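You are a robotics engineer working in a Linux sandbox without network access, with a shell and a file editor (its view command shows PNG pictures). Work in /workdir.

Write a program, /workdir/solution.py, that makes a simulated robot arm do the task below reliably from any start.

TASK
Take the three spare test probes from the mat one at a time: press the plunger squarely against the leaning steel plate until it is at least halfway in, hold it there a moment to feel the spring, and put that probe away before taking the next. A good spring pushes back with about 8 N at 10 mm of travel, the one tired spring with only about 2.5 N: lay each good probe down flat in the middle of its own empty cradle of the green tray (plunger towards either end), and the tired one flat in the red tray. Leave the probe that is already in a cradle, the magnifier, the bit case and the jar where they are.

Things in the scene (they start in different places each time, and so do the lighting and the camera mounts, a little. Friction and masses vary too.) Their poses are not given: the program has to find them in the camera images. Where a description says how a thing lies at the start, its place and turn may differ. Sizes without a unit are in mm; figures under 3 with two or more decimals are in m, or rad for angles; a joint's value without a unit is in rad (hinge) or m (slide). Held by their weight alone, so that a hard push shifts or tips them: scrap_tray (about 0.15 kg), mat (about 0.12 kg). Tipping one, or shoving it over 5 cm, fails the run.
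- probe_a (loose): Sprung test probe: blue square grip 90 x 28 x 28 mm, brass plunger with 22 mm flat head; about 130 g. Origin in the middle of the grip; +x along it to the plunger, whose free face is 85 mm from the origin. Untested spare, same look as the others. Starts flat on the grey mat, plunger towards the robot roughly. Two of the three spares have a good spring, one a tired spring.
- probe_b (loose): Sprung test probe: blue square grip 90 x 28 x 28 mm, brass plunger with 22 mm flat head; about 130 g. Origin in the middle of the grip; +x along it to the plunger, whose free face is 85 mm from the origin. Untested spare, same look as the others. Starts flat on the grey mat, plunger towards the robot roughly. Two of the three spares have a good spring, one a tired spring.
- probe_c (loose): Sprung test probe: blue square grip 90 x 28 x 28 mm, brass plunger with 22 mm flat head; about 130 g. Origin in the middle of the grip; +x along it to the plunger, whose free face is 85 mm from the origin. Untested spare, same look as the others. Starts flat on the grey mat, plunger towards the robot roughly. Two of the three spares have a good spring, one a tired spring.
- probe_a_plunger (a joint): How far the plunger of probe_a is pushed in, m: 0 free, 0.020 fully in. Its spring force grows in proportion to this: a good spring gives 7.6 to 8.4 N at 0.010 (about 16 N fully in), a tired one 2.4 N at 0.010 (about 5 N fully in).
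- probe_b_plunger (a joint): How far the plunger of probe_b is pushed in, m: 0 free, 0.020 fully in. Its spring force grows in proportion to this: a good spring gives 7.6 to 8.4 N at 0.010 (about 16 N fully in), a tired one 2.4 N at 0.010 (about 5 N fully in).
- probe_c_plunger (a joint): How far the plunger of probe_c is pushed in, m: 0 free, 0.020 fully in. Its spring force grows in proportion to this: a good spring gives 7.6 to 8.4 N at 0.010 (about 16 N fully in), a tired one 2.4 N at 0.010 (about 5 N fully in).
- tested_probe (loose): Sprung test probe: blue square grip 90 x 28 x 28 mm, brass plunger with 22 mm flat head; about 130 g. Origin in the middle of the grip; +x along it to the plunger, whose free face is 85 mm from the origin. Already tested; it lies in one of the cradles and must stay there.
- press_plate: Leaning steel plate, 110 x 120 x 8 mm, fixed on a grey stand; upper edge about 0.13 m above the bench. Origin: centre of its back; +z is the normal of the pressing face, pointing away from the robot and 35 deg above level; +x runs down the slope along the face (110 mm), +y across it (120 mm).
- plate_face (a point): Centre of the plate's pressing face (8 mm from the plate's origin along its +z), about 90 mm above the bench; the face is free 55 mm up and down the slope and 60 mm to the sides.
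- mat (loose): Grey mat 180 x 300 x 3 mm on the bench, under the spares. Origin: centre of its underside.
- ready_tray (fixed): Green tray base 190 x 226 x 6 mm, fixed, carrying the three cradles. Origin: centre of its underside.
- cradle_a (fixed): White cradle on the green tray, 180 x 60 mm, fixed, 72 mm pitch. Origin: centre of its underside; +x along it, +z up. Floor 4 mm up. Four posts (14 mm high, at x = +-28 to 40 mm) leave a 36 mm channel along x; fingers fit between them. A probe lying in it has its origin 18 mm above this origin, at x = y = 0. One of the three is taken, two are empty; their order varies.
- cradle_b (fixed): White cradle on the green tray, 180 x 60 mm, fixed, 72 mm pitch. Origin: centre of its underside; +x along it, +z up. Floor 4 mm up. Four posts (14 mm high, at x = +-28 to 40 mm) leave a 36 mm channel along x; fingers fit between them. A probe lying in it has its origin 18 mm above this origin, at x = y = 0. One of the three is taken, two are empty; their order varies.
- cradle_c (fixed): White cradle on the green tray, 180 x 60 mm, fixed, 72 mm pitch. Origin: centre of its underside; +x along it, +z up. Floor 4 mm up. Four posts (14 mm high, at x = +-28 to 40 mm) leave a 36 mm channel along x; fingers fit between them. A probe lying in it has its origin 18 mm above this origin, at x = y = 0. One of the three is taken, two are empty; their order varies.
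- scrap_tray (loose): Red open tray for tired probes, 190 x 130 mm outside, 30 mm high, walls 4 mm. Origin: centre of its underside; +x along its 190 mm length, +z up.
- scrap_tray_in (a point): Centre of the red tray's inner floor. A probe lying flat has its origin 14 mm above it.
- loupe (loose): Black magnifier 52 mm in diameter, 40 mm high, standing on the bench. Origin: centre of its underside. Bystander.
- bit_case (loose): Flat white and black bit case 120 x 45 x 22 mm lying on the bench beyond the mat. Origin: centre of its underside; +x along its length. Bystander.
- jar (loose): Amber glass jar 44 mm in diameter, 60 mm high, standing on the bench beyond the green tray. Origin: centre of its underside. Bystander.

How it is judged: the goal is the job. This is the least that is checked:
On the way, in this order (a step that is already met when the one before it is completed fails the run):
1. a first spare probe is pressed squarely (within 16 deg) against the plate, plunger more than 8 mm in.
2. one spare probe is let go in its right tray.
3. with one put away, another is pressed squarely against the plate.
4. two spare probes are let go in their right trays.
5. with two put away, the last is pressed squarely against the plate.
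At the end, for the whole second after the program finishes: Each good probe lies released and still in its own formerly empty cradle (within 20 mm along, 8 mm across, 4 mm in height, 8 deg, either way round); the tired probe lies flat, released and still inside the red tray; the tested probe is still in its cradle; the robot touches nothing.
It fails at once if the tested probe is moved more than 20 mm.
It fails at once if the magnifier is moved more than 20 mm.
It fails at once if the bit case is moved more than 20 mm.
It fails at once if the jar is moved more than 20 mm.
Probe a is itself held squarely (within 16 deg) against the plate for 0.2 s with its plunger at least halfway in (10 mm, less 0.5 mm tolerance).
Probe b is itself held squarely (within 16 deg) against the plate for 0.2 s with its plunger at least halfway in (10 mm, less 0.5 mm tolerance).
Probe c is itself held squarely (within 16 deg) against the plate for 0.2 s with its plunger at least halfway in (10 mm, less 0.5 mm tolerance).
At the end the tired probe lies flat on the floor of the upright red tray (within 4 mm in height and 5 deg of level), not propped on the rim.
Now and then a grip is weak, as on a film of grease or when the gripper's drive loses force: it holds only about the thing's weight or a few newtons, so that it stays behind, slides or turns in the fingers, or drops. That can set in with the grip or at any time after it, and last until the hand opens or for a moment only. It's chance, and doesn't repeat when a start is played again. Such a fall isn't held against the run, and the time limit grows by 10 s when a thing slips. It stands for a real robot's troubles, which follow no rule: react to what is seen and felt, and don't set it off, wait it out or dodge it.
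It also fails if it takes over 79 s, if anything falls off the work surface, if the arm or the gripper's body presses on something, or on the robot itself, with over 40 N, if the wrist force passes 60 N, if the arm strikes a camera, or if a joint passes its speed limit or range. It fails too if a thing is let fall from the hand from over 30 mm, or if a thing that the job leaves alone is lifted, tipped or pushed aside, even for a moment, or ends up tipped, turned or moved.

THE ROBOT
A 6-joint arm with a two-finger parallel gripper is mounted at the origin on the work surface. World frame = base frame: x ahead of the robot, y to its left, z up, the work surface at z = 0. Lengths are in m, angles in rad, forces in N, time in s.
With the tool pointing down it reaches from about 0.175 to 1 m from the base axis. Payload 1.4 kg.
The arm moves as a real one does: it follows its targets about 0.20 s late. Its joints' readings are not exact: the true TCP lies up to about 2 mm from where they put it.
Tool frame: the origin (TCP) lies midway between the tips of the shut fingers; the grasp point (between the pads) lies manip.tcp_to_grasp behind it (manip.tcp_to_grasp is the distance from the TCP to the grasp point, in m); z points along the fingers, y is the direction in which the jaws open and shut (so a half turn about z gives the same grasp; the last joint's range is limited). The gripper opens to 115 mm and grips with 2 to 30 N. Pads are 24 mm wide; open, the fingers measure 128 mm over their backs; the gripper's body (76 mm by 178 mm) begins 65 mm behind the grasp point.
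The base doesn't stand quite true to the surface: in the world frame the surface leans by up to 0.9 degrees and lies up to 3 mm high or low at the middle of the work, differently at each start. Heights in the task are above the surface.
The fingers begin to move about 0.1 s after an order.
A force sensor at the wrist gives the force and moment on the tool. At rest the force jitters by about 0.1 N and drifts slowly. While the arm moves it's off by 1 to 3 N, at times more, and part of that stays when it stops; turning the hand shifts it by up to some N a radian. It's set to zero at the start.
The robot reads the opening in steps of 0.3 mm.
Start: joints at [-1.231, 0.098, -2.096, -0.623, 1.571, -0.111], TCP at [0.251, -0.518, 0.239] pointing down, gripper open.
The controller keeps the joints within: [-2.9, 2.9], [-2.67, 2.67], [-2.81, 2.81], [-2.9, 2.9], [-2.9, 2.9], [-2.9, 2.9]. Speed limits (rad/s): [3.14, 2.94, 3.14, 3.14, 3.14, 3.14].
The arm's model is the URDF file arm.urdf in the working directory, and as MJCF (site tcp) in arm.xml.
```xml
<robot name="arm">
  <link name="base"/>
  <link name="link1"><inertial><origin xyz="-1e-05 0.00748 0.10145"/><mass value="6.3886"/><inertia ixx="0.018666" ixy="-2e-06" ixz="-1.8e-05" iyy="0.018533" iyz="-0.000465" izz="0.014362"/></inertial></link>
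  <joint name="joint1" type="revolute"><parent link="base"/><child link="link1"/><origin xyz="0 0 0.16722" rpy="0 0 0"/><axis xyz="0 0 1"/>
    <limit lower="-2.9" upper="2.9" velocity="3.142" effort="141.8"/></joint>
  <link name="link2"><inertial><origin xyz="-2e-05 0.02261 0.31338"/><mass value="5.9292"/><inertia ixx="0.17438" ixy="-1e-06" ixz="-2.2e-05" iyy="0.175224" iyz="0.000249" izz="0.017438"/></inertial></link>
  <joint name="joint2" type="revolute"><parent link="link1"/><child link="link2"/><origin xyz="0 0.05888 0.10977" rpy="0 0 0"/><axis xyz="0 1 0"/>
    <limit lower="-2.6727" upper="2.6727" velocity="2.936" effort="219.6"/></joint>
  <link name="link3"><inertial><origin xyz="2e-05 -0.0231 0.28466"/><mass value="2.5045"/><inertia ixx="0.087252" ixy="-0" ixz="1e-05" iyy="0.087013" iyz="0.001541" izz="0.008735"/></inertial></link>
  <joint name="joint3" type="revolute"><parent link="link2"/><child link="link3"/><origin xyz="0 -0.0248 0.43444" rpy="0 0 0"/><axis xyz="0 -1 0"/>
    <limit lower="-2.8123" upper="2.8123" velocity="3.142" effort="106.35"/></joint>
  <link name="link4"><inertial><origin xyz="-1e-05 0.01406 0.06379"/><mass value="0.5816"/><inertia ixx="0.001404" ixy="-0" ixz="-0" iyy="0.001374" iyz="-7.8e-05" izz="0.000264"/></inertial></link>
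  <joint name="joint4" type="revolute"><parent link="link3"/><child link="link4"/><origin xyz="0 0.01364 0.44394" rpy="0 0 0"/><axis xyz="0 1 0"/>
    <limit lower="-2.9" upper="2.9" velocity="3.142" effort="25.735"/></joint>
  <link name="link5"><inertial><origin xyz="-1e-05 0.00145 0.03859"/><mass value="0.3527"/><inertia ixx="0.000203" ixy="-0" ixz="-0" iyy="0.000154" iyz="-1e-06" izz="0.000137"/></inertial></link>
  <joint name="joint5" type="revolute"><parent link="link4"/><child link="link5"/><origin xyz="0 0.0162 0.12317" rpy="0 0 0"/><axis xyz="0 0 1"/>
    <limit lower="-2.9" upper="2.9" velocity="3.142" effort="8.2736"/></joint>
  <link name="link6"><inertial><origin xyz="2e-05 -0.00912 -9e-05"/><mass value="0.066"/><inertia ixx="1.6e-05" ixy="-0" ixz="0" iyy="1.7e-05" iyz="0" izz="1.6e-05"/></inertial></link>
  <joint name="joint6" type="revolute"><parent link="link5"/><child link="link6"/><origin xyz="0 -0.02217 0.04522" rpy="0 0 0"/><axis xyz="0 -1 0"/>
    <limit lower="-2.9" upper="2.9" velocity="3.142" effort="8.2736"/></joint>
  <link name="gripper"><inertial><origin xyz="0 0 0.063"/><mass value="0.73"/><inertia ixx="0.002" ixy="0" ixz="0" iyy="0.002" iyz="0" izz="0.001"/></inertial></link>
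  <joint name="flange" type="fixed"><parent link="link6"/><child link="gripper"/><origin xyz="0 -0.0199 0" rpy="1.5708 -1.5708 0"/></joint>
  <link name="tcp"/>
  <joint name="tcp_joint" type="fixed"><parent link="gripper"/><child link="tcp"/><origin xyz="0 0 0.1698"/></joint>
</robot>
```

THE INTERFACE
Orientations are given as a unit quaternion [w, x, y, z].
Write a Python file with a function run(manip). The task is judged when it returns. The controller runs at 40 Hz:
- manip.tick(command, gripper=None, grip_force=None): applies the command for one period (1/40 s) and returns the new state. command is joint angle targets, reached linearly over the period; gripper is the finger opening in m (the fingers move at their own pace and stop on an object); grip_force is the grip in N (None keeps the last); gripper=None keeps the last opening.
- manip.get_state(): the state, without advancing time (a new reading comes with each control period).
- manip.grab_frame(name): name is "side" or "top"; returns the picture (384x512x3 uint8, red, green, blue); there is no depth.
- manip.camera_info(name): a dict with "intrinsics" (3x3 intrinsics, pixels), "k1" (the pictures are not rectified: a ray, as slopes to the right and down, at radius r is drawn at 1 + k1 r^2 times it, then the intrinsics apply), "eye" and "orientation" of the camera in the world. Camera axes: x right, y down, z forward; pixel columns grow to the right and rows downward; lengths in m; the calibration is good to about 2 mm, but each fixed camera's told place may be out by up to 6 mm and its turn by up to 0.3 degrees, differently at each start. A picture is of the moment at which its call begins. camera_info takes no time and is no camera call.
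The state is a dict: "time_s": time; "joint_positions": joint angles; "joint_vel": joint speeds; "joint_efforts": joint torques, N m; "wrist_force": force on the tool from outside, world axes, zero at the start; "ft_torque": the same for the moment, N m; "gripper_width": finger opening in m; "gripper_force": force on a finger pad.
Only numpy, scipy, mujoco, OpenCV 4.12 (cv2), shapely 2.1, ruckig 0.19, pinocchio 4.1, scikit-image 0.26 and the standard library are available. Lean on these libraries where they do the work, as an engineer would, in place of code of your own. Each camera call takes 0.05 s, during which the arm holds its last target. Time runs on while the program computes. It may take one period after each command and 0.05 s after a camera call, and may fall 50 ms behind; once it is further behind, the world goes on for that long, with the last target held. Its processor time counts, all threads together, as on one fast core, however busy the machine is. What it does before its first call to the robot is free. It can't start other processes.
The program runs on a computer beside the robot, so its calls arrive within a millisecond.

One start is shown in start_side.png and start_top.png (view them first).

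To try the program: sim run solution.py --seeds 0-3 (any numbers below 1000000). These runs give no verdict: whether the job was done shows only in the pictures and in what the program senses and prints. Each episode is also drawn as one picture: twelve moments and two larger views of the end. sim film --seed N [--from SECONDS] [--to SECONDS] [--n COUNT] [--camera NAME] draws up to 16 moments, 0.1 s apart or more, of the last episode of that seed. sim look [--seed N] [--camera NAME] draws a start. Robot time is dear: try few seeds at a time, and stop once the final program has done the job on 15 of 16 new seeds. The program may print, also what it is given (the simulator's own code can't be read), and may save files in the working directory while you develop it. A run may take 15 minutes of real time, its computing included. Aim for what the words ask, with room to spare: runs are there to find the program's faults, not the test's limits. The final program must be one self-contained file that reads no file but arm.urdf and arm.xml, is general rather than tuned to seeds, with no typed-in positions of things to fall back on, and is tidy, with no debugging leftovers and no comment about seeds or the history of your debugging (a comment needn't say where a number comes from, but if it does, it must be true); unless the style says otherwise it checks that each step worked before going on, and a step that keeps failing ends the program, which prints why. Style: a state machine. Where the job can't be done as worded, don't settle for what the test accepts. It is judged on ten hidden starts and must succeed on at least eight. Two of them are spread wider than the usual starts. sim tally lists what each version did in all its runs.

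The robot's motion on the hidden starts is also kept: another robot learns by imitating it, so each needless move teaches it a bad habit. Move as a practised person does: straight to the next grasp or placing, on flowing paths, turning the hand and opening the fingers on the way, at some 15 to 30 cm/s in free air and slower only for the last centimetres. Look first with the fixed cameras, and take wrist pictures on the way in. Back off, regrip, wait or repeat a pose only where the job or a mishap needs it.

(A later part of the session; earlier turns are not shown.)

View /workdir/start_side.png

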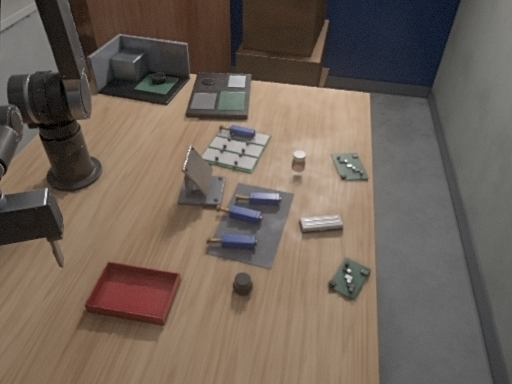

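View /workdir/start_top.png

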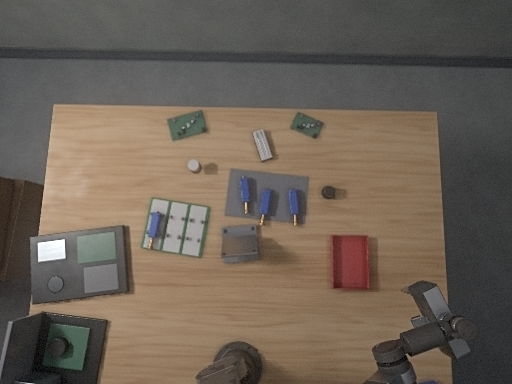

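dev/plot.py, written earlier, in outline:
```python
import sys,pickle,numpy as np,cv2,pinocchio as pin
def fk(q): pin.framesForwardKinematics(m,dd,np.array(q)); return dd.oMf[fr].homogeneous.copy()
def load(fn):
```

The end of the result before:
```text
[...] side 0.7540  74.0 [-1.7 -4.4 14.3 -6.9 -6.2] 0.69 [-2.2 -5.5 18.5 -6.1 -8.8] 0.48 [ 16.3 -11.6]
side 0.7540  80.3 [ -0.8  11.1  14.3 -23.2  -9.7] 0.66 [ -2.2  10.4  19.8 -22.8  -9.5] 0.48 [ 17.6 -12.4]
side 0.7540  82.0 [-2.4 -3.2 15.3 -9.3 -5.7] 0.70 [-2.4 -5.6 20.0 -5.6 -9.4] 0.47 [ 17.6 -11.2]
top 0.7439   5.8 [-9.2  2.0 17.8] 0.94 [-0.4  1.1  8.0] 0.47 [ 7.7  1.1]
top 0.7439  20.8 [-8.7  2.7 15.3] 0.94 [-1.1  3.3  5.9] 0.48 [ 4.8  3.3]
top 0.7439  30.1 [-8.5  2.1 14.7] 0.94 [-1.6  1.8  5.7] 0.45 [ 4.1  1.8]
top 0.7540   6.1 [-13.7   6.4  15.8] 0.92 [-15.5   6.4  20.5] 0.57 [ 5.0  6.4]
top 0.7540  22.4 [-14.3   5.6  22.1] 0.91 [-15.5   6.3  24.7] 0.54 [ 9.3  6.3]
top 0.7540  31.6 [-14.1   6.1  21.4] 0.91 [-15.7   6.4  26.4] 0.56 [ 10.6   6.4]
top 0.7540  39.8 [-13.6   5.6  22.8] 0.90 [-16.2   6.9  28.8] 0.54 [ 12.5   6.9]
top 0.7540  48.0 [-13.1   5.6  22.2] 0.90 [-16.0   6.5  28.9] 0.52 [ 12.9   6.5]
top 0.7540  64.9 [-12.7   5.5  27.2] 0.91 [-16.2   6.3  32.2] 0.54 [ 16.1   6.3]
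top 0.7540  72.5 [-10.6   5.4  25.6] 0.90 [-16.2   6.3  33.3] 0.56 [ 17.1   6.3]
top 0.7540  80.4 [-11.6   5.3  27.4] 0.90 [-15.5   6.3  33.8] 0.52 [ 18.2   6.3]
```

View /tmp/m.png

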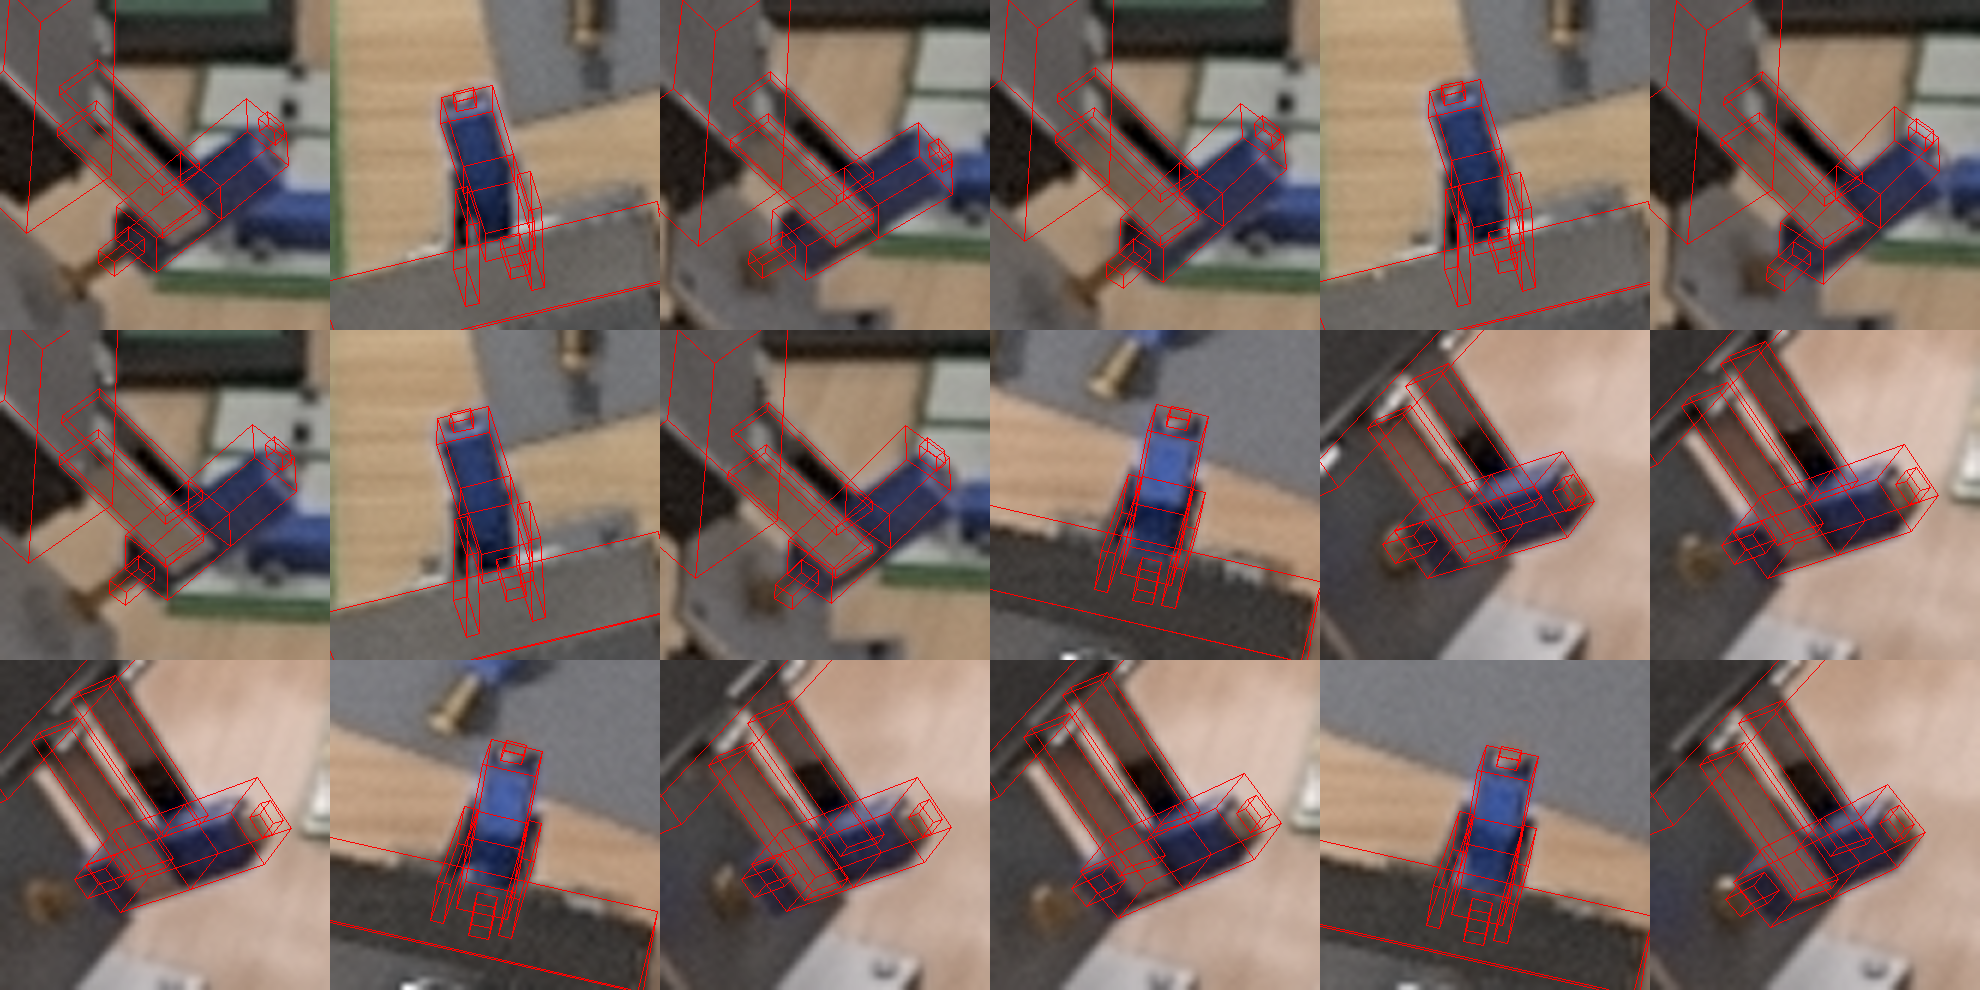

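```bash
cd /workdir/dev; cat > t12.py <<'E'
import sys; sys.path.insert(0,'..')
import exp; from exp import *; import pickle
from plot import load,fk
exp.DEBUG=False
acc={'top':[],'side':[]}
for k in range(10):
    d=pickle.load(open(f'../data/s{k}.pkl','rb'))
    cams={n:Camera(d[n+'_info']) for n in('top','side')}; P={n:Picture(cams[n],d[n]) for n in cams}
    for p in sorted(find_probes(P['top']),key=lambda p:p[1])[:3]:
      for v in cams:
        U=lambda x:upright(x[0],x[1],.017,x[2])
        x=Fit(P[v],'soft',lambda x:apply(U(x),PROBE),p,(.003,.003,.04)).x
        a,b=np.meshgrid(np.arange(-.1,.07,.0002),np.arange(.04,-.04,-.0002))
        pts=np.dstack([a,b,a*0+.010]) if v=='top' else np.dstack([a,a*0,b*1.3])
        if v=='side':
            s=cams[v].pose[:3,3]-U(x)[:3,3]
            if abs(np.cos(np.arctan2(s[1],s[0])-x[2]))>.2: continue
        acc[v].append(cv2.remap(d[v],np.float32(cams[v].project(apply(U(x),pts))),None,cv2.INTER_CUBIC))
t=[]
for v in acc:
    im=np.uint8(np.clip(np.mean(acc[v],0)[...,::-1]*1.5,0,255)).copy(); print(len(acc[v]))
    for x in(-85,-45,0,45): cv2.line(im,(500+5*x,0),(500+5*x,400),(0,0,255))
    for y in(-14,14): cv2.line(im,(0,200+5*y),(850,200+5*y),(0,0,255))
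    t.append(im)
cv2.imwrite('/tmp/m.png',np.vstack(t))
E
OMP_NUM_THREADS=1 python3 t12.py
```

View /tmp/m.png

```text
30
12
```

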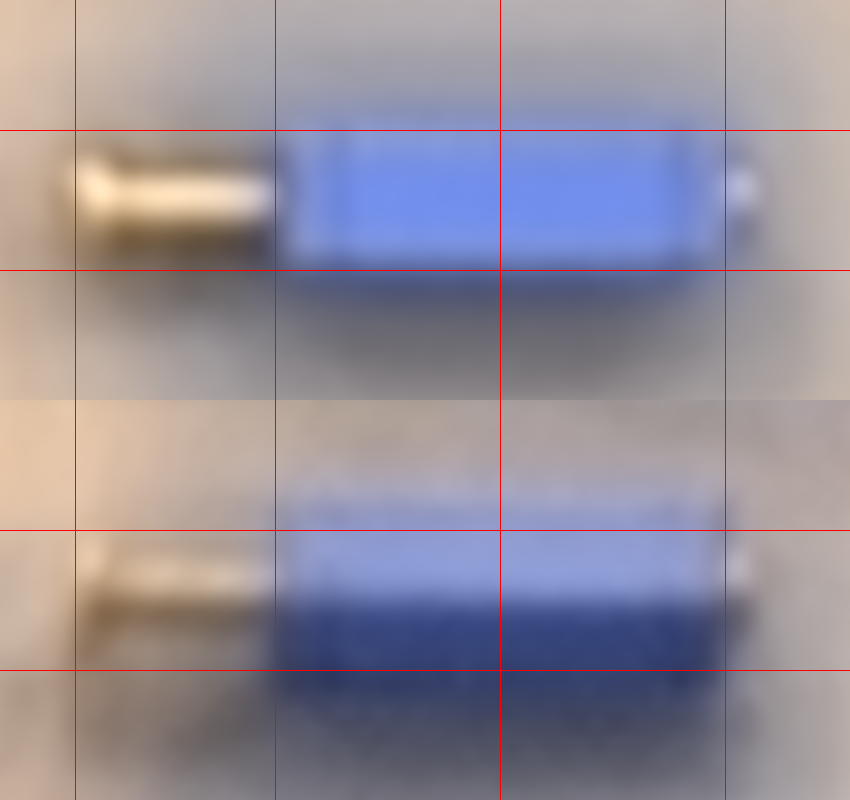

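```bash
cd /workdir/dev; cat > t13.py <<'E'
import sys; sys.path[:0]=['..']
import exp; from exp import *; import pickle,os
exp.DEBUG=False
np.set_printoptions(precision=2,suppress=True,linewidth=250,sign=' ',floatmode='fixed')
MAT=np.array([box((0,0,.0015),(.18,.3,.003))])
RIM=np.array([box((0,0,.002),(.19,.13,.004)),*SCRAP_WALLS[[0,3,1,2]]])
PO=np.array([box((0.034*i,y+0.023*j,.017),(.012,.010,.014)) for y in CRADLE_Y[::-1] for j in(1,-1) for i in SIDES])
Fit.MODES['soft2']=(dict(warm=2,magenta=4),1.8,True,5,2.,1.)
Fit.MODES['warm']=(dict(warm=1),1.8,False,5,3.,6.)
Fit.MODES['sharp2']=(dict(luma=1),.65,True,3,4.,2.)
R={}
for k in range(10):
    d=pickle.load(open(f'../data/s{k}.pkl','rb'))
    cams={n:Camera(d[n+'_info']) for n in('top','side')}; P={n:Picture(cams[n],d[n]) for n in cams}
    ready,plate=find_furniture(P['top']); red=find_scrap_tray(P['top']); pr=sorted(find_probes(P['top']),key=lambda p:p[1])
    U=lambda x,h=0:upright(x[0],x[1],h,x[2])
    top=P['top'];plan=Plan(top.camera,.01);w=plan(top.warmth);g=np.clip(2-2.5*w/np.median(w),0,1)*(1-Plan.rectangle(Plan.X,Plan.Y,ready,(.2,.236)))
    mat=Plan.match(g,[(0,0,.18,.3,2.5),(0,0,.22,.34,-1.5)],range(-60,61,6),'',.4)
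    S={}
    for v in cams:
        def F(key,m,x,modes,h=0,**kw):
            for md in modes:
                x=Fit(P[v],md,lambda x:apply(U(x,h),m),x,(.003,.003,.04),**kw).x; S[key,v,md]=U(x,h)
            return x
        px=[F(i,PROBE,pr[i],['soft'],.017 if i<3 else .024) for i in range(4)]
        B=[apply(U(px[i],.017 if i<3 else .024),PROBE) for i in range(4)]
        for i in range(3):
          for md in('magenta','soft2','warm','sharp','sharp2'): F(i,GRIP if md=='magenta' else PROBE,px[i],[md],.017,behind=[apply(U(mat),MAT)]+B[:i]+B[i+1:])
        p=F('plate',STAND,plate,['soft','sharp'],behind=[apply(U(ready),READY_TRAY),B[3]])
        F('mat',MAT,mat,['soft','soft','sharp'],front=B[:3])
        x=F('ready',READY_TRAY,ready,['magenta','soft','sharp'],front=[B[3],apply(U(p),STAND_SOLIDS)])
        F('readyP',np.r_[READY_TRAY,PO],x,['sharp'],front=[B[3],apply(U(p),STAND_SOLIDS)])
        F('red',SCRAP_TRAY,red,['magenta','magenta','soft2','soft'])
    sc=Scene(cams); c0={v:Camera(d[v+'_info']) for v in cams}
    def img(cam,T):
        o,a=cam.project(apply(T,[(0,0,0),(.03,0,0)])); return np.r_[o,np.degrees(np.arctan2(*(a-o)[::-1]))]
    def sight(name,key,v,md,noise):
        seen=img(c0[v],S[key,v,md])
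        def mm(s):
            c=Camera(d[v+'_info']); c.pose=c.corrected(sc.value(v,s)); return (img(c,sc.pose(name,s))-seen)*(1,1,np.pi/180)
        if noise is None: return mm(sc.mean)*(1,1,57.3)
        for _ in range(1): sc.update((v,'bench',name),mm,noise)
    base={'plate':('plate','sharp'),'mat':('mat','sharp'),'ready':('readyP','sharp'),'red':('red','magenta'),0:(0,'magenta'),1:(1,'magenta'),2:(2,'magenta')}
    for n,(key,md) in base.items():
        x=coordinates(S[key,'top',md]); sc.add(n,x[[0,1,3]],x[2]); sight(n,key,'top',md,(.3,.3,.01))
    for n in('plate','mat','ready'): sight(n,base[n][0],'side',base[n][1],(.3,.3,.01))
    for (key,v,md) in S:
        if key==3: continue
        n='ready' if key=='readyP' else key
        R.setdefault((v,'probe' if key in(0,1,2) else key,md),[]).append(sight(n,key,v,md,None))
    print(k,sc.value('bench')*(1e3,57.3,57.3))
for k in sorted(R): print(k,np.mean(R[k],0),np.std(R[k],0))
E
OMP_NUM_THREADS=1 python3 t13.py
```

```text
0 [ 0.19  0.17 -0.17]
1 [-0.92  0.32  0.51]
2 [ 0.29 -0.14 -0.01]
3 [ 0.06  0.16  0.25]
4 [ 0.11 -0.23 -0.26]
5 [-0.59 -0.15 -0.06]
6 [-0.26  0.36 -0.10]
7 [-0.47  0.44  0.05]
8 [ 0.28  0.47 -0.18]
9 [-0.11 -0.48 -0.24]
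('side', 'mat', 'sharp') [ 0.02 -0.10  0.07] [ 0.08  0.12  0.12]
('side', 'mat', 'soft') [ 0.08 -0.04  0.09] [ 0.15  0.11  0.15]
('side', 'plate', 'sharp') [-0.01  0.10  0.27] [ 0.15  0.11  0.20]
('side', 'plate', 'soft') [ 0.02 -0.26  0.38] [ 0.19  0.18  0.19]
('side', 'probe', 'magenta') [-0.05  0.52 -0.40] [ 0.43  1.74  0.74]
('side', 'probe', 'sharp') [ 0.04  0.62  0.35] [ 0.47  1.72  1.02]
('side', 'probe', 'sharp2') [ 0.08  0.63  0.40] [ 0.46  1.75  1.08]
('side', 'probe', 'soft') [ 0.18  0.40  0.68] [ 0.39  1.93  1.18]
('side', 'probe', 'soft2') [ 0.22  0.49 -0.15] [ 0.41  1.94  0.72]
('side', 'probe', 'warm') [ 0.31  0.32 -0.74] [ 0.53  1.72  0.94]
('side', 'ready', 'magenta') [-0.12  0.42  0.06] [ 0.23  0.11  0.15]
('side', 'ready', 'sharp') [-0.03 -0.11  0.08] [ 0.12  0.09  0.16]
('side', 'ready', 'soft') [-0.00  0.03 -0.02] [ 0.11  0.29  0.13]
('side', 'readyP', 'sharp') [-0.01 -0.01  0.06] [ 0.08  0.09  0.12]
('side', 'red', 'magenta') [-0.32 -0.53 -0.08] [ 0.61  0.67  0.27]
('side', 'red', 'soft') [-0.62  0.10 -0.03] [ 0.62  0.66  0.26]
('side', 'red', 'soft2') [-0.50  0.37 -0.04] [ 0.68  0.70  0.24]
('top', 'mat', 'sharp') [ 0.09  0.02 -0.05] [ 0.10  0.11  0.09]
('top', 'mat', 'soft') [ 0.12 -0.13  0.00] [ 0.09  0.09  0.16]
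('top', 'plate', 'sharp') [-0.08  0.00 -0.19] [ 0.08  0.17  0.15]
('top', 'plate', 'soft') [-0.32 -0.16 -0.05] [ 0.14  0.23  0.44]
('top', 'probe', 'magenta') [-0.00  0.00 -0.00] [ 0.00  0.00  0.00]
('top', 'probe', 'sharp') [-0.16 -0.27 -0.45] [ 0.51  0.38  1.03]
('top', 'probe', 'sharp2') [-0.19 -0.26 -0.57] [ 0.56  0.44  1.22]
('top', 'probe', 'soft') [-0.09 -0.46  0.05] [ 0.15  0.30  0.47]
('top', 'probe', 'soft2') [-0.08 -0.22  0.07] [ 0.10  0.19  0.39]
('top', 'probe', 'warm') [-0.02 -0.21  0.16] [ 0.10  0.21  0.46]
('top', 'ready', 'magenta') [-0.20 -0.05 -0.02] [ 0.06  0.11  0.10]
('top', 'ready', 'sharp') [ 0.04  0.06 -0.05] [ 0.05  0.11  0.07]
('top', 'ready', 'soft') [-0.24 -0.07 -0.04] [ 0.05  0.09  0.10]
('top', 'readyP', 'sharp') [ 0.00 -0.01 -0.04] [ 0.05  0.09  0.07]
('top', 'red', 'magenta') [-0.00 -0.00 -0.00] [ 0.00  0.00  0.00]
('top', 'red', 'soft') [ 0.09  0.12 -0.02] [ 0.12  0.20  0.11]
('top', 'red', 'soft2') [ 0.11  0.13 -0.03] [ 0.11  0.22  0.09]
```

```bash
cd /workdir/dev; cat >> t13.py <<'E'
for md in('magenta','soft2','soft','sharp'): print(md); print(np.array(R['side','probe',md])[:,1].reshape(10,3).T)
E
OMP_NUM_THREADS=1 python3 t13.py | tail -16
```

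```text
magenta
[[-0.44  6.49 -0.08  0.13  0.12  0.26 -0.51 -1.12  0.34  0.66]
 [-0.35  5.35 -0.09 -0.12  0.11  0.37 -0.14 -0.14  0.60  0.99]
 [-0.25  4.80 -0.63  0.33 -0.03 -0.43 -0.39 -0.47 -0.07  0.42]]
soft2
[[-0.28  6.93 -0.24  0.04 -0.04  0.09 -0.65 -0.45 -0.09  0.80]
 [ 0.03  6.07 -0.38 -0.10  0.09  0.11 -0.37 -0.00  0.17  1.10]
 [-0.26  5.37 -0.91 -0.68 -0.52 -0.26 -0.77 -0.71 -0.10  0.75]]
soft
[[-0.36  6.96 -0.31  0.02 -0.12  0.02 -0.78 -0.44 -0.13  0.79]
 [-0.30  6.15 -0.44 -0.13  0.01  0.03 -0.53 -0.45  0.05  0.70]
 [-0.37  4.98 -1.08 -0.49 -0.18 -0.18 -0.71 -0.62 -0.33  0.36]]
sharp
[[ 0.12  6.98  0.16  0.50  0.14  0.33 -0.47  0.13  0.21  0.77]
 [ 0.05  5.28 -0.03  0.34  0.29  0.17 -0.42 -0.08  0.35  0.46]
 [ 0.01  4.53 -0.82  0.11  0.14 -0.21 -0.84 -0.02 -0.03  0.58]]
```

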